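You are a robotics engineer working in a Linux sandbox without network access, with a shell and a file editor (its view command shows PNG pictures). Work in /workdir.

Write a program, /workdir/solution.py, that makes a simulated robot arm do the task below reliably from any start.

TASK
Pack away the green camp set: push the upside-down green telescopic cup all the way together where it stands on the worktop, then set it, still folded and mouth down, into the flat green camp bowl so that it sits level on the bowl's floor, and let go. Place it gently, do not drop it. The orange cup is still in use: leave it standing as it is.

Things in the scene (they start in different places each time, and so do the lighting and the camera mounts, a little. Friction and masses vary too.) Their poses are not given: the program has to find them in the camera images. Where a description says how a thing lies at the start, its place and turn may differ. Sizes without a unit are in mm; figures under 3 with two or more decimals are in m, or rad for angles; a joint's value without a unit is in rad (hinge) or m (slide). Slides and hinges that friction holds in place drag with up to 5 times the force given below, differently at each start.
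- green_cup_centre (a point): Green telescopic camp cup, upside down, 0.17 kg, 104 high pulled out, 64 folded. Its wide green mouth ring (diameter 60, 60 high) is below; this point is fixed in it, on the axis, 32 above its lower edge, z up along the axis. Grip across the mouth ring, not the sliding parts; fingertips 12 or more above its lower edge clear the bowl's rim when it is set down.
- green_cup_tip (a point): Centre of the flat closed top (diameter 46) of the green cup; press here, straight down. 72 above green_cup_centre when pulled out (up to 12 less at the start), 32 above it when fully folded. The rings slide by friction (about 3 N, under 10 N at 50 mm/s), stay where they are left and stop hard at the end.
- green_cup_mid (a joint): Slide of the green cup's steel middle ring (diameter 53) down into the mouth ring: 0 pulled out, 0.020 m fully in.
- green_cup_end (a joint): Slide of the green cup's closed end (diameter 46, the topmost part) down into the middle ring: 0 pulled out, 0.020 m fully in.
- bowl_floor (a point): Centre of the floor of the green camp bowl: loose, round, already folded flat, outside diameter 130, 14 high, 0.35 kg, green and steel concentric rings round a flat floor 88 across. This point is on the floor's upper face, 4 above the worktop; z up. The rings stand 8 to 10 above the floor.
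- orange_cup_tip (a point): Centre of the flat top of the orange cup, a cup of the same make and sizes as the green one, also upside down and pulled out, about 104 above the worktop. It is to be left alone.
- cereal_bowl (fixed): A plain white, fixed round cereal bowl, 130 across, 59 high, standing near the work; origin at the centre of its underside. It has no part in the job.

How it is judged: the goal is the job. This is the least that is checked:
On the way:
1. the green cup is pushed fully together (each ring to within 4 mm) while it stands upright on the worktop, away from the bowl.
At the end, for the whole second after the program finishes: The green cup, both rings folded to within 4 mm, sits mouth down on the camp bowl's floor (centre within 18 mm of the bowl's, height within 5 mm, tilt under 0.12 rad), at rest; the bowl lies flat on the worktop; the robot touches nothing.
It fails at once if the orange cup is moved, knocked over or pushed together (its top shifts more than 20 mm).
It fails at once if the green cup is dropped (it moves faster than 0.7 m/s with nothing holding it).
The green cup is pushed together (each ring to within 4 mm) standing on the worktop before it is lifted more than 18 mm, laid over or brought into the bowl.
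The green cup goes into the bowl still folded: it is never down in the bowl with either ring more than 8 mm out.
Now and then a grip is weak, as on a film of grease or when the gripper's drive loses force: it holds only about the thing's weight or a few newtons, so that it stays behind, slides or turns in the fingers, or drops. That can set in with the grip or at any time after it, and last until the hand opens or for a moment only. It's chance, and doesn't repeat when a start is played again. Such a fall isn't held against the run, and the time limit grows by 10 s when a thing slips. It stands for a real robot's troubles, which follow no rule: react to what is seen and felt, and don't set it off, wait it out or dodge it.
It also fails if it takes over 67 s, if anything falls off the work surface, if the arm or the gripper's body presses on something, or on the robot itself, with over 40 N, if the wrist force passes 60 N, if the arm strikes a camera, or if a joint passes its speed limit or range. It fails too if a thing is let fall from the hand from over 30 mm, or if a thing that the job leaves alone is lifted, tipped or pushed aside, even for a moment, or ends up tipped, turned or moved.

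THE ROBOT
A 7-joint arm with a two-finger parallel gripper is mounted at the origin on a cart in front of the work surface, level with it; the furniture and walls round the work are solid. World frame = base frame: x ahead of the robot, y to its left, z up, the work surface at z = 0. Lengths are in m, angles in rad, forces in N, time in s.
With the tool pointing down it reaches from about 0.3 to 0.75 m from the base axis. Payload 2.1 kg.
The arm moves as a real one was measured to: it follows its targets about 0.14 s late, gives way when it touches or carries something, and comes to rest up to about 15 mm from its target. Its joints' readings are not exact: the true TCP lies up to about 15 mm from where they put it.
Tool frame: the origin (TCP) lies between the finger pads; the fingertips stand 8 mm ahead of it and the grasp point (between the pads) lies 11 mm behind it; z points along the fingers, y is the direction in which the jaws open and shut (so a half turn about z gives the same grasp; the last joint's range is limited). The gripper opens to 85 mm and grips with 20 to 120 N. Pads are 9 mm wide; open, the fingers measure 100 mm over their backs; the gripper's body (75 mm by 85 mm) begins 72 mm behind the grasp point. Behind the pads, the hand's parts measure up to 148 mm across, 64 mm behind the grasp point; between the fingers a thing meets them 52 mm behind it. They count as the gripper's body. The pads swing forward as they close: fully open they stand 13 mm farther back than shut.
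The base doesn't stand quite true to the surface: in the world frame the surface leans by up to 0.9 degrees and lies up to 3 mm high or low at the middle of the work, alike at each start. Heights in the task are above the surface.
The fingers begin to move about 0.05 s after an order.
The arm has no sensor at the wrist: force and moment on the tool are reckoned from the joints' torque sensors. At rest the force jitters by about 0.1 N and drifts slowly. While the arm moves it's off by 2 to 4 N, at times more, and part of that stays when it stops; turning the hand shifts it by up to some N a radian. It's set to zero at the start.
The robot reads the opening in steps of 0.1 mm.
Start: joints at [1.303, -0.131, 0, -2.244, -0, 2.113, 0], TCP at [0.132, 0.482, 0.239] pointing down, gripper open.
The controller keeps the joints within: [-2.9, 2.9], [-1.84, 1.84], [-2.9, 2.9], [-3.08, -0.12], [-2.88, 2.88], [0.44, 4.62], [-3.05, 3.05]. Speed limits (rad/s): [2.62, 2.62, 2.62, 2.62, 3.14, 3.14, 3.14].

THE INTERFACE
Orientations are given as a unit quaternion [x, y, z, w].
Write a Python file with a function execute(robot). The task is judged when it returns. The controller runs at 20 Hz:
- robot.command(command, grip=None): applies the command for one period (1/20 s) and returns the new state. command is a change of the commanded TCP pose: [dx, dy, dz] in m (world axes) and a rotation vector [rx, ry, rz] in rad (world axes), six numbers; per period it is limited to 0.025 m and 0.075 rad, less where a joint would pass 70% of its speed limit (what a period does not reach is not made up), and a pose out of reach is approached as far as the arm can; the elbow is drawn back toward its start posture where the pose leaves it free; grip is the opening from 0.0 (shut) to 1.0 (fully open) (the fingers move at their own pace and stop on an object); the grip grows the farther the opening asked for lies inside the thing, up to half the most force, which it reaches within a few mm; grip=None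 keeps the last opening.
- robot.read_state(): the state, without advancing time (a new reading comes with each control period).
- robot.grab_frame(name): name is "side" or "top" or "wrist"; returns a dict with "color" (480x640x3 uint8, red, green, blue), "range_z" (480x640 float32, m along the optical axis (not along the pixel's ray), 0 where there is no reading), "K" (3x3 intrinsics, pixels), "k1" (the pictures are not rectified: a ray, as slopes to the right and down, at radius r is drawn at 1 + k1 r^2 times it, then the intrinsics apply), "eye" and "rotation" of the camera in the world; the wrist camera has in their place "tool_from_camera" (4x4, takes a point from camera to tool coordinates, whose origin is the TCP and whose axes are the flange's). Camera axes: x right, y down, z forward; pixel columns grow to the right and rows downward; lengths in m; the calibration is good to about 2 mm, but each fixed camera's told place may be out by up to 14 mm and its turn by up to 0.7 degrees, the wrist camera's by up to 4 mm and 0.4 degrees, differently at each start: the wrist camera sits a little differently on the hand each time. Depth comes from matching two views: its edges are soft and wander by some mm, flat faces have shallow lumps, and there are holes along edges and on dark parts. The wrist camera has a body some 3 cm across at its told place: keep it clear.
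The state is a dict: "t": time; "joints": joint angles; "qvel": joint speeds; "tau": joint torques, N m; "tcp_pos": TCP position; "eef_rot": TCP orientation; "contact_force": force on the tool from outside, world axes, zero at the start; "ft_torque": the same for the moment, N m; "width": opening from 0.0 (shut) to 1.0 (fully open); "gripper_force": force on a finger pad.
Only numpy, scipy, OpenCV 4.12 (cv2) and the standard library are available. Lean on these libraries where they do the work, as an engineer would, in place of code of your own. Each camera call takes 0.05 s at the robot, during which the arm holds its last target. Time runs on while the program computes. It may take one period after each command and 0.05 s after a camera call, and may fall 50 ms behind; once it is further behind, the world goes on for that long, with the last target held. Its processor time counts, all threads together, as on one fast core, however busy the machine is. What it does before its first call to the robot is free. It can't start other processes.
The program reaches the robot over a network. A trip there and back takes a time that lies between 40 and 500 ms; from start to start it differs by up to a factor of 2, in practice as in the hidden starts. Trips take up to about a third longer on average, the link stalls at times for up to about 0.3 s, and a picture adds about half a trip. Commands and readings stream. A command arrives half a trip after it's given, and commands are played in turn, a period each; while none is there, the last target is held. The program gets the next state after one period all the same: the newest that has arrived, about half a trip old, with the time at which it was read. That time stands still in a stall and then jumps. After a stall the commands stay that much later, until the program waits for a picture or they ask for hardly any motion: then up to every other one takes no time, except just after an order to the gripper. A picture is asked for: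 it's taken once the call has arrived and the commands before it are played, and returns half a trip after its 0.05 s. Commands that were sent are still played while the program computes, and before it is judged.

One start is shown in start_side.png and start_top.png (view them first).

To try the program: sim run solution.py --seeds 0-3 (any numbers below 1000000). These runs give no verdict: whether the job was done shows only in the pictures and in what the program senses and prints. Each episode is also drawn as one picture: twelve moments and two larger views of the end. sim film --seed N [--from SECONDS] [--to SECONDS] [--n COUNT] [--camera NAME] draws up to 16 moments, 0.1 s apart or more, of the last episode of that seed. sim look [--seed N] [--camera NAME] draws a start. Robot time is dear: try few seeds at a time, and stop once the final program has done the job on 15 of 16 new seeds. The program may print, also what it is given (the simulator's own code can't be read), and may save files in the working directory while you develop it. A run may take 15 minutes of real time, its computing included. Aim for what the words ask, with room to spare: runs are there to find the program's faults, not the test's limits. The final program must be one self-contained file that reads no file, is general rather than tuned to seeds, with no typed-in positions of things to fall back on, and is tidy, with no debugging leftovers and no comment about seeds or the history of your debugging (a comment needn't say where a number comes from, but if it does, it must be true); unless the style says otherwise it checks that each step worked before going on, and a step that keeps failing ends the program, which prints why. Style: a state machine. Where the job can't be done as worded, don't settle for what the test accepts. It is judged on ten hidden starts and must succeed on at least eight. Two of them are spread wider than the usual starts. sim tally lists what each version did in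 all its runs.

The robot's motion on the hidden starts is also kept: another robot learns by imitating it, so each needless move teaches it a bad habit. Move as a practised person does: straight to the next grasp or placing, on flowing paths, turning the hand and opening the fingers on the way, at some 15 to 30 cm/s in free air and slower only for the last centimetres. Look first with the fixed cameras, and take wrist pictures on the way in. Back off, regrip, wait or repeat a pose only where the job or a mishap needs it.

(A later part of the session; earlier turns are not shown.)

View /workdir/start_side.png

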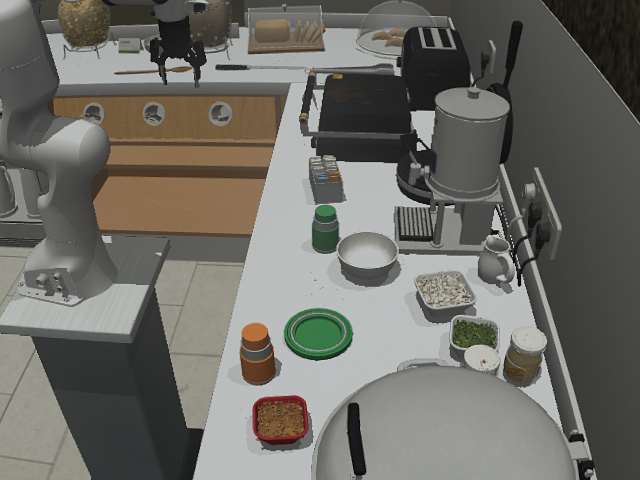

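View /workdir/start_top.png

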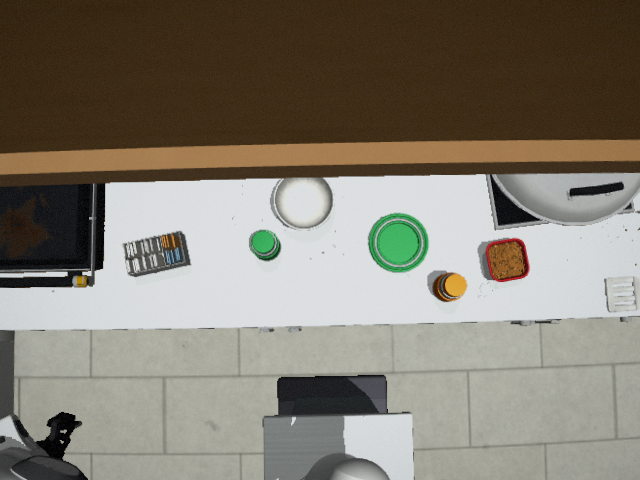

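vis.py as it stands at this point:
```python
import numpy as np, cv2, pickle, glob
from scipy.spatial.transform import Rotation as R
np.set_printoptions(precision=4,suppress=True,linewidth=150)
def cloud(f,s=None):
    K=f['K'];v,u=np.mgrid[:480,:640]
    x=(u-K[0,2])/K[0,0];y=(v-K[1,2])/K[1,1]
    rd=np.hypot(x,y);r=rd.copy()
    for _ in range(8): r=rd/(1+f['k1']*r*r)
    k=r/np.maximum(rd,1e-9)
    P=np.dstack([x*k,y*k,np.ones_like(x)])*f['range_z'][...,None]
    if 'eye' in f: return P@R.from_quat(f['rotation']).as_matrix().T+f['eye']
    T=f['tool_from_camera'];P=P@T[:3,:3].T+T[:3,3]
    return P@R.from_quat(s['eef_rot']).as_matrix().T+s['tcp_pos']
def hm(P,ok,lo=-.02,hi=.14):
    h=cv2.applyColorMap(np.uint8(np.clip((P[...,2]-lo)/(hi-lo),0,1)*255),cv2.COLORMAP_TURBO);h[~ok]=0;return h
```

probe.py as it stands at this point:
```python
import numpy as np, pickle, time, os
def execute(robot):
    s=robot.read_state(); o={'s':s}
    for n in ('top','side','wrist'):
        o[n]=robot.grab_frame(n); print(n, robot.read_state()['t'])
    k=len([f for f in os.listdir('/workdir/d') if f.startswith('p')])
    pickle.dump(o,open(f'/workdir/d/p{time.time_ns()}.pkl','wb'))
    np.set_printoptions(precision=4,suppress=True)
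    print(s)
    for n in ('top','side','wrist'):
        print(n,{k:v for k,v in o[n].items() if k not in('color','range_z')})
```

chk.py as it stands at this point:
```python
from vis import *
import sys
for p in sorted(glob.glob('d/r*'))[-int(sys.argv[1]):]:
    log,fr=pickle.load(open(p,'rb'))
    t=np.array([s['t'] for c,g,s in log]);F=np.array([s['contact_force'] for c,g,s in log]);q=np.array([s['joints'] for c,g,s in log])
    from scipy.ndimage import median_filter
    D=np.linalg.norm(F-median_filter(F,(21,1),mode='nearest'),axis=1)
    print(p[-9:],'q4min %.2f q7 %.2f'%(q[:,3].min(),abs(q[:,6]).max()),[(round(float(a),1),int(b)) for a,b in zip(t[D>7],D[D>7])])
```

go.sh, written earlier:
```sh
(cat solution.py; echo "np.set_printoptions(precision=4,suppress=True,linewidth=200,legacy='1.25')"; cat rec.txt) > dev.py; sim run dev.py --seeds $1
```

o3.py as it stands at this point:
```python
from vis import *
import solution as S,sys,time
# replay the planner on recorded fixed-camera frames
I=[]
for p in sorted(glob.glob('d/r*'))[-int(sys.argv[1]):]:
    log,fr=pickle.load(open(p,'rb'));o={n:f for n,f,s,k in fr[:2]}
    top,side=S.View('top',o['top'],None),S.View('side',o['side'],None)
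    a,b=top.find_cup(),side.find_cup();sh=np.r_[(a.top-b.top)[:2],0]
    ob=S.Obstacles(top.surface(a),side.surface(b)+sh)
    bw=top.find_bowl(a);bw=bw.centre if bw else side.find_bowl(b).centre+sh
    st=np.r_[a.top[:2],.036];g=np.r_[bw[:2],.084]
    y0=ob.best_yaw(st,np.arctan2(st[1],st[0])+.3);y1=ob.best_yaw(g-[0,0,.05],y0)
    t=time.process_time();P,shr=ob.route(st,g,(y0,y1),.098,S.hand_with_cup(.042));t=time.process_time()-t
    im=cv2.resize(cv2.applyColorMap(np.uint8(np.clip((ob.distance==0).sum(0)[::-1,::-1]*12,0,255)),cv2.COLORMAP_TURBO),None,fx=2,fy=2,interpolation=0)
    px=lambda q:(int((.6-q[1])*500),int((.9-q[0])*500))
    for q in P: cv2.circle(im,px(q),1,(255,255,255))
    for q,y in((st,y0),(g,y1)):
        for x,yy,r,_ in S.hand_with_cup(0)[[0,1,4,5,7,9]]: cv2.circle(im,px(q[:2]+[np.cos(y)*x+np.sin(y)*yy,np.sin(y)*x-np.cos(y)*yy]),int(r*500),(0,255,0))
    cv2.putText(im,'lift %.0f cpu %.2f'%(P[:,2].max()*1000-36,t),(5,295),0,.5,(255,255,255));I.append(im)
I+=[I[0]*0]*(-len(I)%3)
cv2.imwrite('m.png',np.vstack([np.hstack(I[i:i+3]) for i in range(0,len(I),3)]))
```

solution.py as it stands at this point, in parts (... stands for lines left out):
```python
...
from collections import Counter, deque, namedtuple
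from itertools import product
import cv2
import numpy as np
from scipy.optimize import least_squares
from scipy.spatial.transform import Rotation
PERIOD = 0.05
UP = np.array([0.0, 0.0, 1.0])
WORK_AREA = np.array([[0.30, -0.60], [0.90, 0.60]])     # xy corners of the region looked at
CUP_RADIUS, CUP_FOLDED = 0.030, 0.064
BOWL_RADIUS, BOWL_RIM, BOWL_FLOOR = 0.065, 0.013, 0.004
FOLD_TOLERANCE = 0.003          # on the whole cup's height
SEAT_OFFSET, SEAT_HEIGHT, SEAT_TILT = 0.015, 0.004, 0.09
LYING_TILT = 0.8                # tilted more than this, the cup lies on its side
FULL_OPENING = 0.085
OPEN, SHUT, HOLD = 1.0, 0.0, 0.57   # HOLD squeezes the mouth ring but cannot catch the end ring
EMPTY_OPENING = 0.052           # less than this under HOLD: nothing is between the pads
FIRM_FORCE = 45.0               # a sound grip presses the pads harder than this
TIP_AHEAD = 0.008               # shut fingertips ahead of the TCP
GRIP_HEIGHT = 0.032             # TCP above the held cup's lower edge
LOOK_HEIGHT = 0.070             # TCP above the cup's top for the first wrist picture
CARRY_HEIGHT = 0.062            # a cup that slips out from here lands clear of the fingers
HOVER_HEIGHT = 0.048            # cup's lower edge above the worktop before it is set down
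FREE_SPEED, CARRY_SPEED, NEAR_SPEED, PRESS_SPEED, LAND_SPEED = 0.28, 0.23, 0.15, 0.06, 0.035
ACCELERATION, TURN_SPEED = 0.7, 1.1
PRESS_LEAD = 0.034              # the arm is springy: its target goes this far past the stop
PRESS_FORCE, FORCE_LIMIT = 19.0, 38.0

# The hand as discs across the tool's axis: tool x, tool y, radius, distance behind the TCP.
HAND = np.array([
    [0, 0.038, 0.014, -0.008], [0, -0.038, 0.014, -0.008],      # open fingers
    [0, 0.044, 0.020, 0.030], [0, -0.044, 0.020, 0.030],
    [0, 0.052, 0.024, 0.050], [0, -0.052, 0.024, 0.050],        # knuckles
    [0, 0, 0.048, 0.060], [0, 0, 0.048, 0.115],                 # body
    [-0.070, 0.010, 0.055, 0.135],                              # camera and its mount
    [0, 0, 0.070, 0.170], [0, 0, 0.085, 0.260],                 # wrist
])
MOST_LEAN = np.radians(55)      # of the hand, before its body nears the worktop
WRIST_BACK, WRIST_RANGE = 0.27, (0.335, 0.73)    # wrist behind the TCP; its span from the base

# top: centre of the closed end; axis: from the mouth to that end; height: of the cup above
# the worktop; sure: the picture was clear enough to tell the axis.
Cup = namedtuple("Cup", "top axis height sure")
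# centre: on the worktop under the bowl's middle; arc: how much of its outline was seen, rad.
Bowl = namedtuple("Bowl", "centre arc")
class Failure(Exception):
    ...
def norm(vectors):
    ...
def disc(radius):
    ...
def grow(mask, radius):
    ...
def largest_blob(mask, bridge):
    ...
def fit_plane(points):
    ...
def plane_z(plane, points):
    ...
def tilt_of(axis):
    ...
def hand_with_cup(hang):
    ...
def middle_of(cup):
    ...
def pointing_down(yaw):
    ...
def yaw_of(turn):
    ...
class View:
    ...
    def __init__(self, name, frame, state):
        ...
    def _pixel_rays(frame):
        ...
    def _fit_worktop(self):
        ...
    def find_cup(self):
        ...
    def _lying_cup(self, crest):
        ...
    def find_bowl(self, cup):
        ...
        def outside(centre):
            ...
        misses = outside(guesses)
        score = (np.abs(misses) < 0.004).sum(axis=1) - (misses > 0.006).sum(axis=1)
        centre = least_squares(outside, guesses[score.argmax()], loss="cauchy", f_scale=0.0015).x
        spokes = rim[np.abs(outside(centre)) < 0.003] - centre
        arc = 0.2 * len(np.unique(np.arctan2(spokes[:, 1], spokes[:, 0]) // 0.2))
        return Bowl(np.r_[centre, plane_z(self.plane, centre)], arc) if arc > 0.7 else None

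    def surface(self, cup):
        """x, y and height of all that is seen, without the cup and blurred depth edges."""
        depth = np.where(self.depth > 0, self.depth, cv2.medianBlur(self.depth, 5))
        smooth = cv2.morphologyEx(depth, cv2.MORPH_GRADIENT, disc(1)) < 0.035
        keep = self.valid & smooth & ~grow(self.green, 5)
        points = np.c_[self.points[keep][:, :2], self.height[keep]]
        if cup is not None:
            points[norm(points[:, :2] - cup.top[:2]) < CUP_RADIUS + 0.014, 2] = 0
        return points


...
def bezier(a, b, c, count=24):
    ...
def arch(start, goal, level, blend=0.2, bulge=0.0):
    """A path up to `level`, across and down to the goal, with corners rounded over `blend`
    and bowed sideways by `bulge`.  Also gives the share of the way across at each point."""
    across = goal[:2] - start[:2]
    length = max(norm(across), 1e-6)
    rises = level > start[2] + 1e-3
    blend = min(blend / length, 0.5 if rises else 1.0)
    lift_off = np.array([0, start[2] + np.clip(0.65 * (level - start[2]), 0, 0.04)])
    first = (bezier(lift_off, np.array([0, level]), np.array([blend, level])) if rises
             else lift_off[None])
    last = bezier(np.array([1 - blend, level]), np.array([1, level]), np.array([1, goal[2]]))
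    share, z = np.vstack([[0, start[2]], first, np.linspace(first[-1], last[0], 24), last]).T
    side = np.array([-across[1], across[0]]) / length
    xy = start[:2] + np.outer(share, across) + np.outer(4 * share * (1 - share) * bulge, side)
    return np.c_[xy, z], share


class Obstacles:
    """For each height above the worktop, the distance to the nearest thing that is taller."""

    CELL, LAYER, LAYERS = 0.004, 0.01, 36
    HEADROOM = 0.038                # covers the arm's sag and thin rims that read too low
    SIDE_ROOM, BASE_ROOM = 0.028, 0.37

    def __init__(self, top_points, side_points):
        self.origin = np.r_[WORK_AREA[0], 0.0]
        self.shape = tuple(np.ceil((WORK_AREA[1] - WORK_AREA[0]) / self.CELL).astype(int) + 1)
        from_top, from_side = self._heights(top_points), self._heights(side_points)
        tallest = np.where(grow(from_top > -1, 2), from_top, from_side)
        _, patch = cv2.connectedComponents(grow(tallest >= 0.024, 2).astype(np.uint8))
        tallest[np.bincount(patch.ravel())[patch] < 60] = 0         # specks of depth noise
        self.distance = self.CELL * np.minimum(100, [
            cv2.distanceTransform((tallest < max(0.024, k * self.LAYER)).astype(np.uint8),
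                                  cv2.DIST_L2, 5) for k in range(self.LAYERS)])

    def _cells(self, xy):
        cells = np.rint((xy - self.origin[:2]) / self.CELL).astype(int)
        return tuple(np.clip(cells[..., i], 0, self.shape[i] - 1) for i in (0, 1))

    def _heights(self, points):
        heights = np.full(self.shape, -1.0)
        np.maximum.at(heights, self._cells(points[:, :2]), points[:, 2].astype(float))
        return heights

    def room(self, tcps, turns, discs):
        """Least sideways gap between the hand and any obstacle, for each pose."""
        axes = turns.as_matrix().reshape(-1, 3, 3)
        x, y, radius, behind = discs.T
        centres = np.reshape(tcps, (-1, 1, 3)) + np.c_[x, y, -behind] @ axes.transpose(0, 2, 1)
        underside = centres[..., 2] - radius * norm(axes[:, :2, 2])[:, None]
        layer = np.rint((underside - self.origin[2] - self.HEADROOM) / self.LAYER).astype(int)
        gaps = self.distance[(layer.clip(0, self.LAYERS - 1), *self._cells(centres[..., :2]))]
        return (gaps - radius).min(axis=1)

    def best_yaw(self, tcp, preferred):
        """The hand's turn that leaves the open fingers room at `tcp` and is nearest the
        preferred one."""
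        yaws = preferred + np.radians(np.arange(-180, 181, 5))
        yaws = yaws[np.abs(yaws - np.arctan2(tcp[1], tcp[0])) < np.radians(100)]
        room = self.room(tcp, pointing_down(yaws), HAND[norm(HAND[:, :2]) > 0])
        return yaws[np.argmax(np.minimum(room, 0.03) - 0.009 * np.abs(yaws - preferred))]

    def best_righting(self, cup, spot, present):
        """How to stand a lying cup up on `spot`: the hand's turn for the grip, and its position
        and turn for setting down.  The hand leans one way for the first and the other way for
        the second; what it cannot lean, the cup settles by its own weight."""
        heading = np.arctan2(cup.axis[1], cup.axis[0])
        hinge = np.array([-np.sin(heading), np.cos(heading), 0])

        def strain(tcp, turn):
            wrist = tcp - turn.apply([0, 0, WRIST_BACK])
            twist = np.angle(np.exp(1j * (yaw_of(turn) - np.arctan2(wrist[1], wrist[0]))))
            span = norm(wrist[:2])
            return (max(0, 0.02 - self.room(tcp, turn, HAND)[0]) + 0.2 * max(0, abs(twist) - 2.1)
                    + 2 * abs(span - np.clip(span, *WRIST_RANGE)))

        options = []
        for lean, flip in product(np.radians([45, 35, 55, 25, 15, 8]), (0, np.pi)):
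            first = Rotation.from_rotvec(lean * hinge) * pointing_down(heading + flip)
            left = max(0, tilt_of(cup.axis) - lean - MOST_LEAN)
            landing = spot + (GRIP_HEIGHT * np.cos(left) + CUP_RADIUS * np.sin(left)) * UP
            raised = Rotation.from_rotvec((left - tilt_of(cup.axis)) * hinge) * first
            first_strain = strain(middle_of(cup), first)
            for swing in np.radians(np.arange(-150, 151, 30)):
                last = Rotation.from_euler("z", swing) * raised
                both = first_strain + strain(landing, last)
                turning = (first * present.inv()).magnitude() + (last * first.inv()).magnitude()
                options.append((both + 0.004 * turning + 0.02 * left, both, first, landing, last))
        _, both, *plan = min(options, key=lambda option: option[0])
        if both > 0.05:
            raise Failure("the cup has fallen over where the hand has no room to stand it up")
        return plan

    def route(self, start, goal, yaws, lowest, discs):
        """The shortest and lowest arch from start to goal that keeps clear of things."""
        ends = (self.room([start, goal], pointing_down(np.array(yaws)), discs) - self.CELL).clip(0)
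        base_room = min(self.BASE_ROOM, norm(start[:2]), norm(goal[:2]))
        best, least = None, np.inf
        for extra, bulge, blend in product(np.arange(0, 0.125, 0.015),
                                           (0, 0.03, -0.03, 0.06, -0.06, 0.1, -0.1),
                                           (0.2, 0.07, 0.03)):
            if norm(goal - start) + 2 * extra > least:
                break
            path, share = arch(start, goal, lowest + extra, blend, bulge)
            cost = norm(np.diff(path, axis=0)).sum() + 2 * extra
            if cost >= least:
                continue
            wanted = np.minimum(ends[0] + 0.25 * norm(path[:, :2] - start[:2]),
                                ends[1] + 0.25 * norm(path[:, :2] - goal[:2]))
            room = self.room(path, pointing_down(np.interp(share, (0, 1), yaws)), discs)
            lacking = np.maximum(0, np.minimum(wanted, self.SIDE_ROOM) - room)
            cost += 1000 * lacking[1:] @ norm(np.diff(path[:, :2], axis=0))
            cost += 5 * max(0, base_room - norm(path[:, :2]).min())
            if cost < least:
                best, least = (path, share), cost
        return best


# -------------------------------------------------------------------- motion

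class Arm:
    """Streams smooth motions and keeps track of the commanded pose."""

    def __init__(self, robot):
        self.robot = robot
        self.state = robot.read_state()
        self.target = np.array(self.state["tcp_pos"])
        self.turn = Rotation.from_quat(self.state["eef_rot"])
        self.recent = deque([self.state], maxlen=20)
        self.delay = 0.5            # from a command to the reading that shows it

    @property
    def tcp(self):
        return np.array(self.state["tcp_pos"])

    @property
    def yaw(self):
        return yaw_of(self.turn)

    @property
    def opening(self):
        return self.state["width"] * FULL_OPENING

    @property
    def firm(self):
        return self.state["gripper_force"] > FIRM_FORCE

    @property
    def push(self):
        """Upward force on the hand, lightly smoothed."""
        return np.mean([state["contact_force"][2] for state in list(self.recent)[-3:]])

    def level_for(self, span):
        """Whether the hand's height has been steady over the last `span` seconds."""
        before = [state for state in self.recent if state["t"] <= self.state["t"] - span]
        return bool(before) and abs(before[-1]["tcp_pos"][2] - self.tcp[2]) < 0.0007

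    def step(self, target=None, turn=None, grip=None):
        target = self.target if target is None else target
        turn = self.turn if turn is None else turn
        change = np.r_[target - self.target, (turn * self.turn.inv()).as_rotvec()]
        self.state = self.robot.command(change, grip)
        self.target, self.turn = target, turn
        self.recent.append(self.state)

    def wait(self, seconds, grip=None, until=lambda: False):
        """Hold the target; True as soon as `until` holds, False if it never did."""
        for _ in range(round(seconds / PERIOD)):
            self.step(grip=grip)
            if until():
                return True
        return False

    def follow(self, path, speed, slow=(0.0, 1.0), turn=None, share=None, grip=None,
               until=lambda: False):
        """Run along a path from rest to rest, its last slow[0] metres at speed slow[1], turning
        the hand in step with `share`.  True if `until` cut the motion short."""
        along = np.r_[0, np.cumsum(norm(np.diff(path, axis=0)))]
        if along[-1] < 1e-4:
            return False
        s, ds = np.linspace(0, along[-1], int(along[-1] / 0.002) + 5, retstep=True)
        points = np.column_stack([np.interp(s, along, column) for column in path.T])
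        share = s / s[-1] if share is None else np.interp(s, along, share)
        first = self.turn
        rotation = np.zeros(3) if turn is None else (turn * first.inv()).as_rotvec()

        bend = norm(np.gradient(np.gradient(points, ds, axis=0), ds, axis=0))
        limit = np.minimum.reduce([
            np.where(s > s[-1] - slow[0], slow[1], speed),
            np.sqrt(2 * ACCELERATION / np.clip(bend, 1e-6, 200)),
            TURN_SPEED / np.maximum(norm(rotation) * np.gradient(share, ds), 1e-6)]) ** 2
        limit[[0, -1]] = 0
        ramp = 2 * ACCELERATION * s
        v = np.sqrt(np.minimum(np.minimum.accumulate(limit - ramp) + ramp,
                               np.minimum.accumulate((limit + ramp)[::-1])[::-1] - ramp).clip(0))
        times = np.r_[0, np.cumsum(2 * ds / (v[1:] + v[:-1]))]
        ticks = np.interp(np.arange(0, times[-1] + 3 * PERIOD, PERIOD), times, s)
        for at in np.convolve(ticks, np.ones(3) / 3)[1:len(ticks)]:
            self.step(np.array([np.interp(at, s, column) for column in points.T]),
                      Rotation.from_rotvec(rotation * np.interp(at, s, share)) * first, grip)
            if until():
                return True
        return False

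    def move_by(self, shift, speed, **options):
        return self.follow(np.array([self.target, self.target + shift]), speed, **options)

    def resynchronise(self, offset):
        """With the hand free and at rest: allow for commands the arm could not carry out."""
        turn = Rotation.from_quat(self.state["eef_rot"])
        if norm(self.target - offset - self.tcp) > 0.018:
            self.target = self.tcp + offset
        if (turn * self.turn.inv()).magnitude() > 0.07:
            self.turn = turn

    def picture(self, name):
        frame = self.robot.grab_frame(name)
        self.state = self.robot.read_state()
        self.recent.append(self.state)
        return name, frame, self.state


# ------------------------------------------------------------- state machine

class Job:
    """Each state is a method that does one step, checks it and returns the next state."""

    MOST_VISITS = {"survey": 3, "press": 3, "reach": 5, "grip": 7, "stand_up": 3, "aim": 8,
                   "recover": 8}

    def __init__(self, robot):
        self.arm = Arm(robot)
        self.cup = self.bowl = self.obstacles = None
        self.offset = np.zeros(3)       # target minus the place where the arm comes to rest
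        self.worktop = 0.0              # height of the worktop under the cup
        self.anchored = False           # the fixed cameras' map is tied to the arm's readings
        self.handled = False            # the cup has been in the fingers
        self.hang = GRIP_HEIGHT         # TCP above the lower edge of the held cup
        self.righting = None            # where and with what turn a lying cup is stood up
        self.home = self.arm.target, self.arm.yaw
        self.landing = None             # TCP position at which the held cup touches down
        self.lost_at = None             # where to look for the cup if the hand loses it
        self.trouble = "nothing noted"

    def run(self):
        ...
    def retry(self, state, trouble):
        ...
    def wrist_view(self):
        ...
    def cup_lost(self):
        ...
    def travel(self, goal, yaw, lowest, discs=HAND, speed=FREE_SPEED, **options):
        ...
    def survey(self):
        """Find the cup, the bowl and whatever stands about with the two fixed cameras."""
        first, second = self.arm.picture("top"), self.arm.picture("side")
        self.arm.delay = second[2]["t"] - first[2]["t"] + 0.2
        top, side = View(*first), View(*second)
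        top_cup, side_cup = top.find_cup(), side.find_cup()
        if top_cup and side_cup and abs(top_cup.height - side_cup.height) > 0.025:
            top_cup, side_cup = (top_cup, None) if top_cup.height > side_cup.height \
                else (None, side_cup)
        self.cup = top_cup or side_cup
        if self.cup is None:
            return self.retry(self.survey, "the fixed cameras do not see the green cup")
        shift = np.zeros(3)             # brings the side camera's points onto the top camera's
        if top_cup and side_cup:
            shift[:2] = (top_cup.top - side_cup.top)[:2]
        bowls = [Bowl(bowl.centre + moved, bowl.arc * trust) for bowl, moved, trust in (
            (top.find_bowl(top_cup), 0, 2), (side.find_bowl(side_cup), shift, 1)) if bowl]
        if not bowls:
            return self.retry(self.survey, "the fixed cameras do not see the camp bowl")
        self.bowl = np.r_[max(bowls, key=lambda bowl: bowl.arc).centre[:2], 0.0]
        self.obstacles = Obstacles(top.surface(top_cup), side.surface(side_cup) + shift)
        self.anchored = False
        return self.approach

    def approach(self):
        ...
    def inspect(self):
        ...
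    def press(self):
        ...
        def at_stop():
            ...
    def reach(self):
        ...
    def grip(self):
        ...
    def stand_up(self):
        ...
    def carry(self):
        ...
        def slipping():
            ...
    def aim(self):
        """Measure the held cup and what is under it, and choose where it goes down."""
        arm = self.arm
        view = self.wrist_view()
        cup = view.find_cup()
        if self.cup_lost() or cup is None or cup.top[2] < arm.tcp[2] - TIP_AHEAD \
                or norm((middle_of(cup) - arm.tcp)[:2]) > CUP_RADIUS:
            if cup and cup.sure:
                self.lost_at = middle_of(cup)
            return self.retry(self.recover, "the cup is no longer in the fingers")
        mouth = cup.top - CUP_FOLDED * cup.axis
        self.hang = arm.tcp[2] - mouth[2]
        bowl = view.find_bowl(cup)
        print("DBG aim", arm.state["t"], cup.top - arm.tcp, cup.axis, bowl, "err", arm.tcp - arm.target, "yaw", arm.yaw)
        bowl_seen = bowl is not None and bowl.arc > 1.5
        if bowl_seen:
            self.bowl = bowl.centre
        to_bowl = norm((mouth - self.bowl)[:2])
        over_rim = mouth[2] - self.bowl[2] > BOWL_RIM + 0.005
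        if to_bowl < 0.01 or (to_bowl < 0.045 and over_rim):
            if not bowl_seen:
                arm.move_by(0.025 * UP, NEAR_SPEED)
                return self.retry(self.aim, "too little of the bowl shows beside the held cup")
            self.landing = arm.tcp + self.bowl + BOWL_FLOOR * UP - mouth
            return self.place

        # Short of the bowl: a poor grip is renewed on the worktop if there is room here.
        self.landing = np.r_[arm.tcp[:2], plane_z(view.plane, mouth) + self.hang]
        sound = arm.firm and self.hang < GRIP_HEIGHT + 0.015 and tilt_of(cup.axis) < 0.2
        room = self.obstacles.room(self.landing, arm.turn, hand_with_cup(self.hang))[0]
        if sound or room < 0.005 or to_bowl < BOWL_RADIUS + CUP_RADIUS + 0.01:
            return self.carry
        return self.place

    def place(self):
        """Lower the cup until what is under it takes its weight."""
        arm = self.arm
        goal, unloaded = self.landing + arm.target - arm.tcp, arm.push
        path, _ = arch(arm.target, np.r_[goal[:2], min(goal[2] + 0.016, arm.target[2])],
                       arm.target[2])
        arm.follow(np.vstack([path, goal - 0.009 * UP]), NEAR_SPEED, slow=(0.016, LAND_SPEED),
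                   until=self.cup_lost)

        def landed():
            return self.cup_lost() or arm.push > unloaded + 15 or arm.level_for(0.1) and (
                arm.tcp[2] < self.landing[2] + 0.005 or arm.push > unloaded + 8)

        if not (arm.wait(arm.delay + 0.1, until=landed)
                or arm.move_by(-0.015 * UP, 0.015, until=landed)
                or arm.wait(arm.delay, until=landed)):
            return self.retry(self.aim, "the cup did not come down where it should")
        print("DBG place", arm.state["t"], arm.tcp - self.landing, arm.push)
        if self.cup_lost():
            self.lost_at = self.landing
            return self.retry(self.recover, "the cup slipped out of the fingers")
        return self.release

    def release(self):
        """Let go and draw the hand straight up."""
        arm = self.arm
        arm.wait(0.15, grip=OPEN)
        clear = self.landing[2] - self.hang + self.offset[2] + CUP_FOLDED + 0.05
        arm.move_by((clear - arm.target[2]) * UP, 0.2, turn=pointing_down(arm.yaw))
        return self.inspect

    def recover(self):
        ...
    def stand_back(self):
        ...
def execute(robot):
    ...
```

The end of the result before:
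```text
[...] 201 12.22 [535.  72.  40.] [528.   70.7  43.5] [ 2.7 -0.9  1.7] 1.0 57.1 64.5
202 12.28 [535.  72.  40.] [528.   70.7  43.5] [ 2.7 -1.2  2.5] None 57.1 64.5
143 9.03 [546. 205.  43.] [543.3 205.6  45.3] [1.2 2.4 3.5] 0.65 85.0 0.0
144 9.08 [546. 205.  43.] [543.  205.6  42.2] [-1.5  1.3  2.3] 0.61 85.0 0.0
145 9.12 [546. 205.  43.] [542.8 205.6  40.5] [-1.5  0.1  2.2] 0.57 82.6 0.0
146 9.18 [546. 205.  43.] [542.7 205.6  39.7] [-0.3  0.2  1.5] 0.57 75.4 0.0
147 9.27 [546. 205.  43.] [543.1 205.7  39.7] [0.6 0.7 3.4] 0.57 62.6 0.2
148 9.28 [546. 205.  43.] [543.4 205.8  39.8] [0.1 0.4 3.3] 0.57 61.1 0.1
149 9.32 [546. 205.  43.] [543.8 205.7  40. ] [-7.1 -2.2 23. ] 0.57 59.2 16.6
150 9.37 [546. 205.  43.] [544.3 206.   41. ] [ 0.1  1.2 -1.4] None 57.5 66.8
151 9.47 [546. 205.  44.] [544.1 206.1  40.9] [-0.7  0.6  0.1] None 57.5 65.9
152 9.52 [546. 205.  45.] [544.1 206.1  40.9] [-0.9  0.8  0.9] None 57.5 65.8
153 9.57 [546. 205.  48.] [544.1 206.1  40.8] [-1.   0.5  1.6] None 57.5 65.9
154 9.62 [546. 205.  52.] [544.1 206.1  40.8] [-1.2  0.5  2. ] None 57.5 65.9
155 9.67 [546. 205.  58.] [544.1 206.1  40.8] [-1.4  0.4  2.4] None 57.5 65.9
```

```bash
cd /workdir; sim film --seed 102 --from 11.3 --to 12.6 --n 2;  sim film --seed 102 --from 11.3 --to 12.6 --n 2 --camera wrist; python3 -c "
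from vis import *
import solution as S
log,fr=pickle.load(open(glob.glob('d/r*07242.pkl')[0],'rb'))
print(log[210][2])
v=S.View(*fr[1][:3]);m=v.valid&(v.points[...,0]<.76)&(v.points[...,0]>.64)&(abs(v.points[...,1]-.2)<.12)
P=v.points[m];P[:,2]=v.height[m]
print(S.View(*fr[1][:3]).find_cup().top, S.View(*fr[2][:3]).find_cup().top,v.find_bowl(None))
for z in np.arange(.02,.34,.02):
    q=P[(P[:,2]>z)&(P[:,2]<z+.02)]
    if len(q)>3: print(round(z,2),len(q),q[np.argsort(S.norm(q[:,:2]-[.606,.192]))[2]])
cv2.imwrite('m.png',cv2.resize(fr[1][1]['color'][60:280,300:560,::-1],None,fx=4,fy=4))
"; ls -t pics|head -2
```

View /workdir/m.png

View /workdir/pics/film_23_102.png

```text
picture: /workdir/pics/part_8_102.png
picture: /workdir/pics/part_9_102.png
{'t': 12.5, 'joints': array([ 0.3032,  0.4751,  0.0012, -1.8979,  0.0163,  2.3905, -0.296 ]), 'qvel': array([ 0.0001,  0.0131, -0.0007,  0.0008,  0.0021,  0.0585,  0.0015]), 'tau': array([ -1.0194, -37.4266,  -0.7192,  18.6199,  -0.0508,   1.7182,   0.4126]), 'tcp_pos': array([0.6073, 0.1931, 0.0688]), 'eef_rot': array([ 0.957 ,  0.29  ,  0.0088, -0.0059]), 'contact_force': array([-5.4274,  0.9068,  9.3814]), 'ft_torque': array([-0.0178, -0.4136,  0.02  ]), 'gripper_force': 62.966893140692264, 'width': 0.6504098360655738}
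[0.4529 0.0014 0.0838] [0.4552 0.0204 0.1005] Bowl(centre=array([ 0.5971,  0.2033, -0.0154]), arc=2.8000000000000003)
0.02 1551 [0.6738 0.1999 0.0205]
0.04 201 [0.7048 0.2906 0.0594]
0.06 104 [0.7068 0.2862 0.0622]
0.08 43 [0.7294 0.2638 0.0993]
0.1 27 [0.7272 0.2434 0.1142]
0.12 71 [0.6956 0.1906 0.1396]
0.14 199 [0.6958 0.1999 0.1418]
0.16 282 [0.7005 0.1947 0.1684]
0.18 160 [0.7057 0.1843 0.1823]
0.2 127 [0.6765 0.2251 0.2138]
0.22 126 [0.7365 0.1815 0.2297]
0.24 126 [0.739  0.1817 0.2515]
0.26 105 [0.739  0.1796 0.274 ]
0.28 117 [0.7375 0.183  0.2957]
0.3 131 [0.736  0.1839 0.3137]
0.32 264 [0.7371 0.1869 0.3284]
part_9_102.png
part_8_102.png
```

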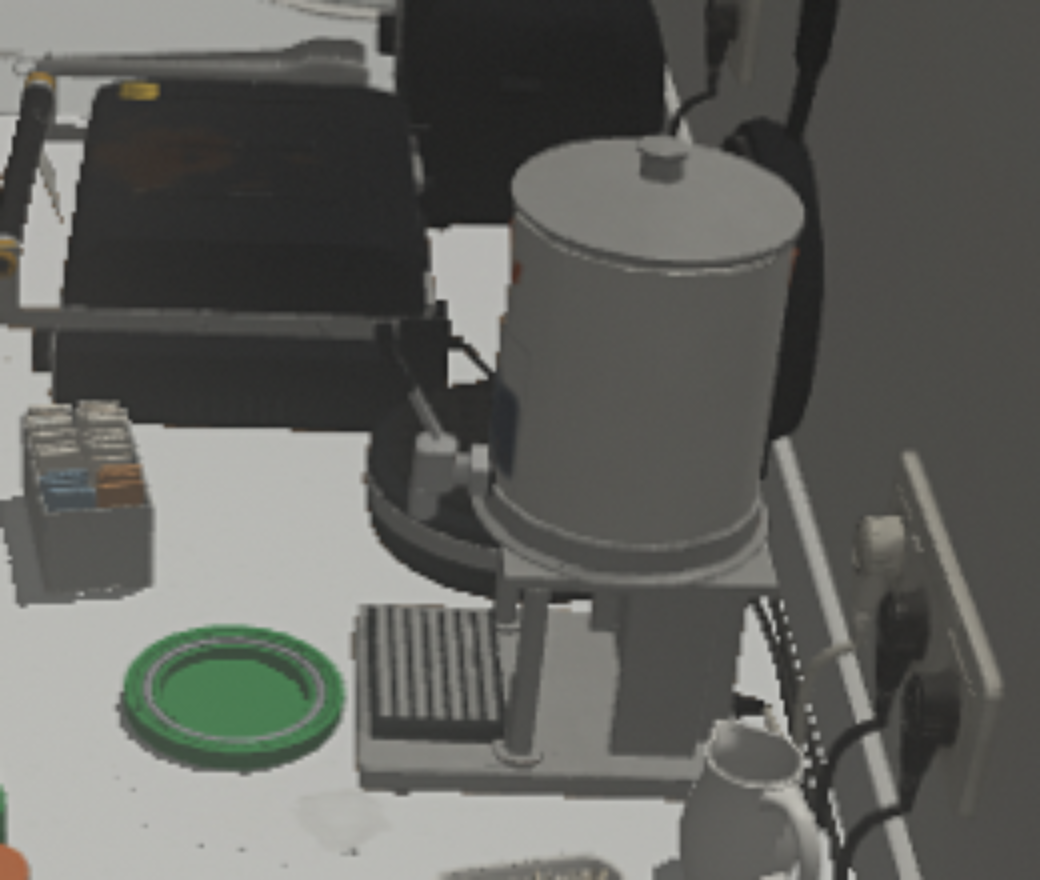

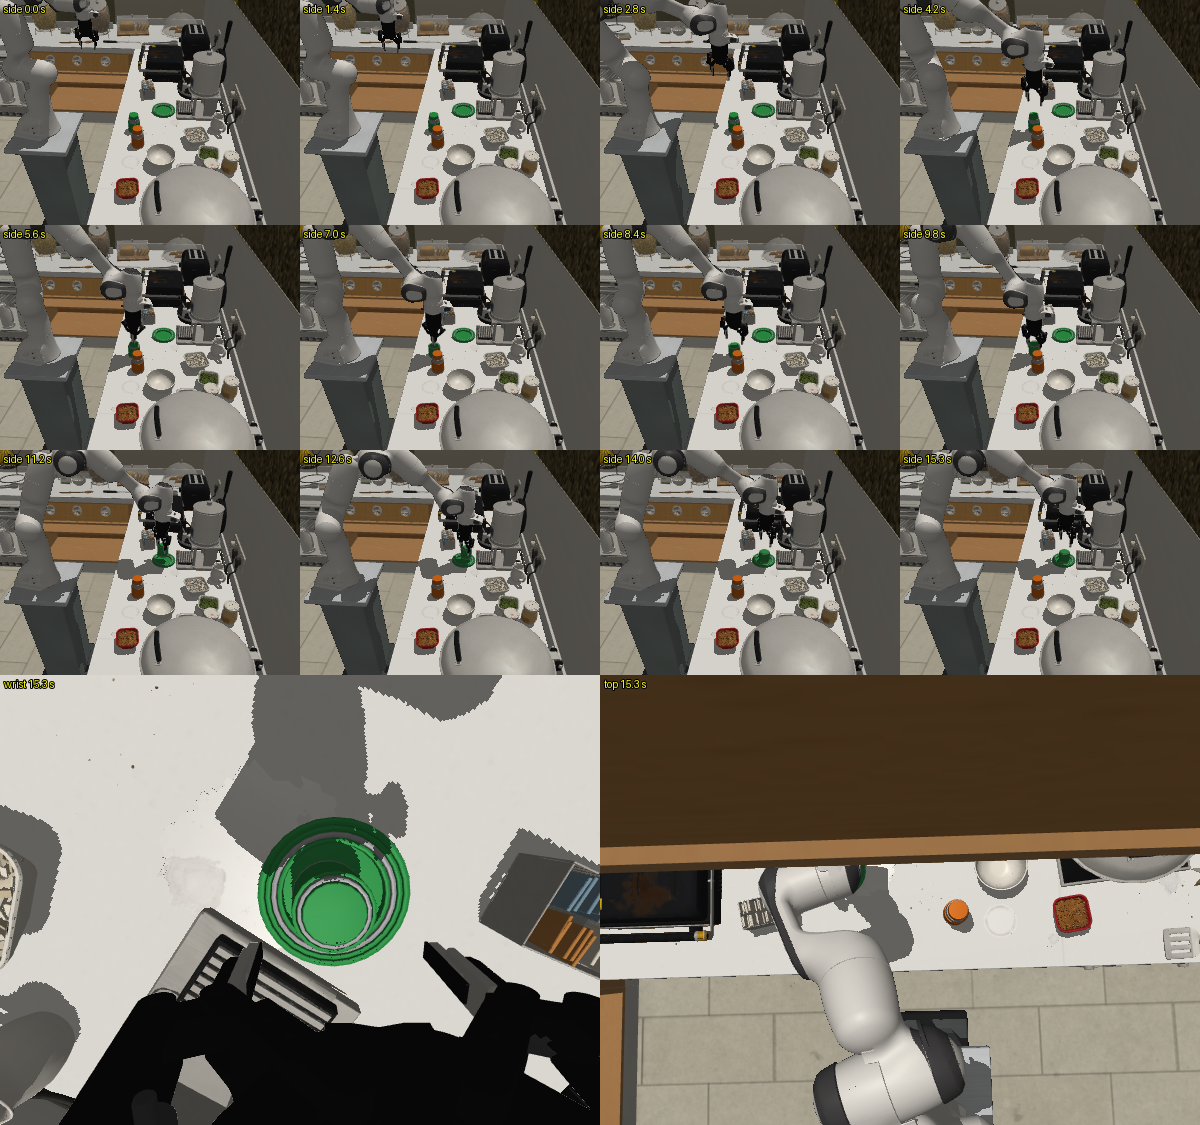

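```bash
cd /workdir; (cat solution.py; cat <<'E'
def execute(robot):
    a=Arm(robot)
    a.follow(np.array([a.target,[.42,.25,.22],[.45,-.05,.13]]),.28,turn=pointing_down(1.57))
    for y in (1.57,0.,-1.57):
        a.move_by(.002*UP,.1,turn=pointing_down(y)); a.wait(.4); a.picture('side')
E
cat rec.txt) > probe.py; sim run probe.py --seeds 102 | tail -3; python3 -c "
from vis import *
log,fr=pickle.load(open(glob.glob('d/r*07242.pkl')[0],'rb'))
for i in (198,200,202,206,210,216,220,228): print(log[i][2]['contact_force'],log[i][2]['ft_torque'])
log,fr=pickle.load(open(sorted(glob.glob('d/r*'))[-1],'rb'))
I=[];J=[]
for n,f,s,k in fr:
    P=cloud(f);d=f['range_z'];ok=(d>0)&(cv2.morphologyEx(d,cv2.MORPH_GRADIENT,np.ones((3,3)))<.02)
    P=P[ok]+[.002,.019,.014];Q=(P-s['tcp_pos'])@R.from_quat(s['eef_rot']).as_matrix()
    row=[]
    for lo,hi in((.03,.08),(.08,.13),(.13,.16),(.16,.19),(.19,.22),(.22,.26)):
        im=np.zeros((300,300,3),'u1');im[::50]=60;im[:,::50]=60;im[150]=120;im[:,150]=120
        q=Q[(-Q[:,2]>lo)&(-Q[:,2]<hi)&(abs(Q[:,:2]).max(1)<.149)]
        im[(150-q[:,0]*1000).astype(int),(150+q[:,1]*1000).astype(int)]=255
        cv2.putText(im,f'{lo}-{hi}',(5,15),0,.5,(0,255,255));row.append(im)
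    I.append(np.hstack(row));J.append(cv2.resize(f['color'][:300,150:450,::-1],(600,600)))
cv2.imwrite('m.png',np.vstack(I+[np.hstack(J)]))
"
```

View /workdir/m.png

```text
    /workdir/d/r1799225541488669814.pkl
seed 102 drawn, picture: /workdir/pics/film_24_102.png
1 run
[-0.2053  0.6296 -0.1505] [ 0.0376 -0.0125  0.0066]
[ 0.0029 -0.2413 -0.4512] [ 0.0393 -0.0945  0.004 ]
[-1.1482  0.2194 -0.2542] [ 0.0463 -0.0491  0.0289]
[-2.4018  0.4154  6.4617] [-0.0083 -0.3585 -0.0248]
[-5.4274  0.9068  9.3814] [-0.0178 -0.4136  0.02  ]
[-5.6112  0.0254 12.2812] [-0.0184 -0.4916  0.0079]
[-3.7792  0.5561 11.8903] [-0.002  -0.5147  0.0063]
[ 1.2023  2.275  -2.6013] [ 0.027  -0.0128  0.0021]
```

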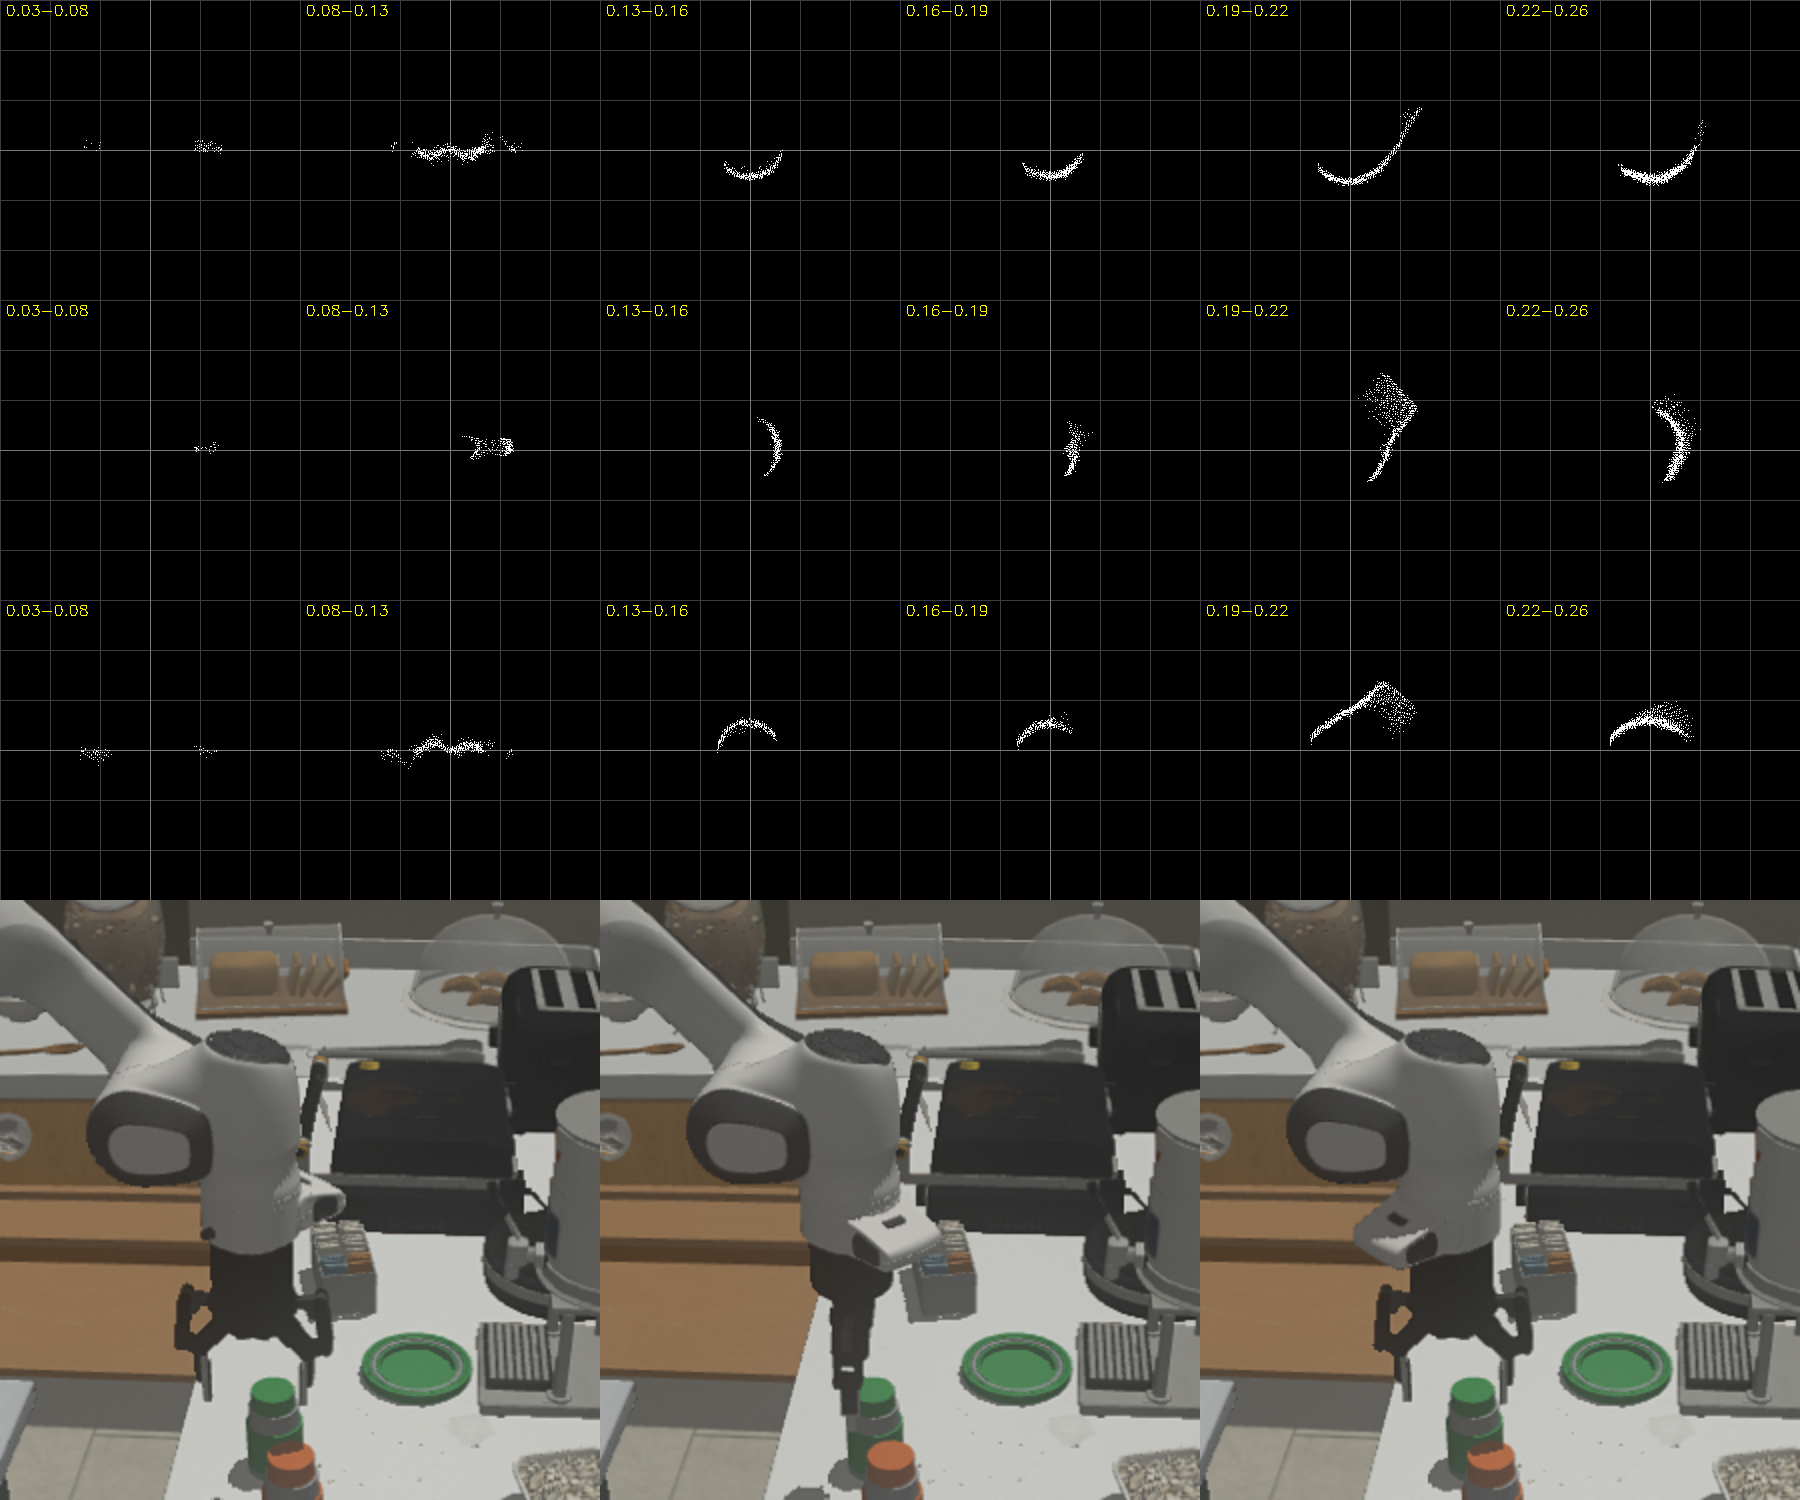

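```bash
cd /workdir; python3 - <<'E'
s=open('solution.py').read()
def rep(a,b,n=1):
    global s
    assert s.count(a)==n,a
    s=s.replace(a,b)
def between(a,b,new):
    global s
    i=s.index(a);j=s.index(b,i);s=s[:i]+new+s[j:]
rep("""    [-0.070, 0.010, 0.055, 0.135],                              # camera and its mount
    [0, 0, 0.070, 0.170], [0, 0, 0.085, 0.260],                 # wrist""","""    [-0.070, 0.023, 0.035, 0.135],                              # camera
    [0.045, 0.045, 0.050, 0.150],                               # tab on the last link
    [0, 0, 0.055, 0.160], [0, 0, 0.085, 0.260],                 # wrist""")
rep('''    def surface(self, cup):
        """x, y and height of all that is seen, without the cup and blurred depth edges."""''','''    def surface(self, cup, keep_above=np.inf):
        """x, y and height of all that is seen, without the cup and without blurred depth edges,
        except those higher than `keep_above`, which may be thin handles."""''')
rep("self.valid & smooth & ~grow","self.valid & (smooth | (self.height > keep_above)) & ~grow")
rep("side.surface(side_cup) + shift","side.surface(side_cup, 0.14) + shift")
rep("        self.home =","        self.stopped_short = False      # the last set-down ended higher than expected\n        self.home =")
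rep("""        over_rim = mouth""","""        stopped_short, self.stopped_short = self.stopped_short, False
        if stopped_short and to_bowl < BOWL_RADIUS:
            if to_bowl > SEAT_OFFSET or mouth[2] - self.bowl[2] > BOWL_FLOOR + SEAT_HEIGHT:
                return self.retry(self.come_free, "something holds the cup off the bowl's floor")
            self.landing = arm.tcp
            return self.release
        over_rim = mouth""")
between("        if not (arm.wait(arm.delay + 0.1","    def release(self):",'''        down = (arm.wait(arm.delay + 0.1, until=landed)
                or arm.move_by(-0.015 * UP, 0.015, until=landed)
                or arm.wait(arm.delay, until=landed))
        print("DBG place", arm.state["t"], arm.tcp - self.landing, arm.push)
        if self.cup_lost():
            self.lost_at = self.landing
            return self.retry(self.recover, "the cup slipped out of the fingers")
        if not self.righting and not (down and arm.tcp[2] < self.landing[2] + 0.006):
            self.stopped_short = True
            return self.retry(self.aim, "the cup did not touch down where it should")
        return self.release

    def come_free(self):
        """Lift off whatever stopped the hand and turn it to the roomier side."""
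        arm = self.arm
        yaws = arm.yaw + np.array([-0.8, 0.8])
        room = self.obstacles.room(arm.tcp, pointing_down(yaws), HAND[norm(HAND[:, :2]) > 0])
        room[np.abs(yaws - np.arctan2(arm.tcp[1], arm.tcp[0])) > 2.2] = -1
        free = arm.tcp + self.offset + 0.03 * UP
        arm.follow(np.array([arm.target, free, free + 0.015 * UP]), NEAR_SPEED,
                   turn=pointing_down(yaws[room.argmax()]), share=np.array([0, 0, 1]))
        return self.aim

''')
s=s.replace("HAND[norm(HAND[:, :2]) > 0]","OFF_AXIS")
rep("MOST_LEAN =","OFF_AXIS = HAND[HAND[:, :2].any(axis=1)]        # the parts that move when the hand turns\nMOST_LEAN =")
rep('''"aim": 8,
                   "recover": 8}''','''"aim": 10,
                   "come_free": 3, "recover": 8}''')
open('solution.py','w').write(s)
E
sed -i 's/side.surface(b)/side.surface(b,.14)/; s/\[\[0,1,4,5,7,9\]\]/[[0,1,4,5,8,9,12]]/' o3.py; rm d/r1799225541488669814.pkl; python3 o3.py 9; sh go.sh 102; python3 chk.py 1
```

View /workdir/m.png

```text
seed 102: ran (15.85 s, 0.09 s of it while the program computed)
  peaks (forces smoothed over 0.04 s; joint_speed as a share of its limit): {'wrist_N': 31.36, 'joint_speed': 0.43}
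  printed:
    DBG inspect 3.7917 Cup(top=array([0.4552, 0.0203, 0.1006]), axis=array([-0.0134, -0.0195,  0.9997]), height=0.09913727130068467, sure=True) None off 0.2340939443965894 err [-0.0055  0.0007 -0.0041] yaw 1.063506389473043
    DBG press 5.95 23.940546509937562 [0.0033 0.0003 0.0022]
    DBG inspect 7.7333 Cup(top=array([0.4568, 0.0179, 0.0644]), axis=array([-0.0132, -0.0147,  0.9998]), height=0.0636045765782875, sure=True) Bowl(centre=array([0.6061, 0.1977, 0.0058]), arc=1.2000000000000002) off 0.2349124450408343 err [ 0.0021  0.0036 -0.0075] yaw 1.063506389473043
    DBG grasp 9.0833 [-0.0003 -0.0002  0.003 ] 0.057459601873536305 65.48528762042224
    DBG aim 11.5833 [-0.0037  0.0019  0.0287] [-0.0313  0.0242  0.9992] Bowl(centre=array([0.6064, 0.1985, 0.0043]), arc=2.8000000000000003) err [-0.0036 -0.0037 -0.0077] yaw -0.33275701212242054
    DBG place 12.7833 [-0.0029 -0.0017  0.0015] 4.417937811723129
    DBG inspect 14.45 Cup(top=array([0.604 , 0.1966, 0.0727]), axis=array([-0.0149, -0.0202,  0.9997]), height=0.06753405865424109, sure=True) Bowl(centre=array([0.6032, 0.2012, 0.0052]), arc=6.2) off 0.004610400142399824 err [ 0.0028  0.0011 -0.0019] yaw -0.33275701212242054
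    Done: the folded cup sits 5 mm from the bowl's centre.
    /workdir/d/r1799225599976818418.pkl
seed 102 drawn, picture: /workdir/pics/film_25_102.png
1 run
18418.pkl q4min -2.54 q7 1.04 [(5.8, 20), (9.0, 25), (12.7, 12)]
```

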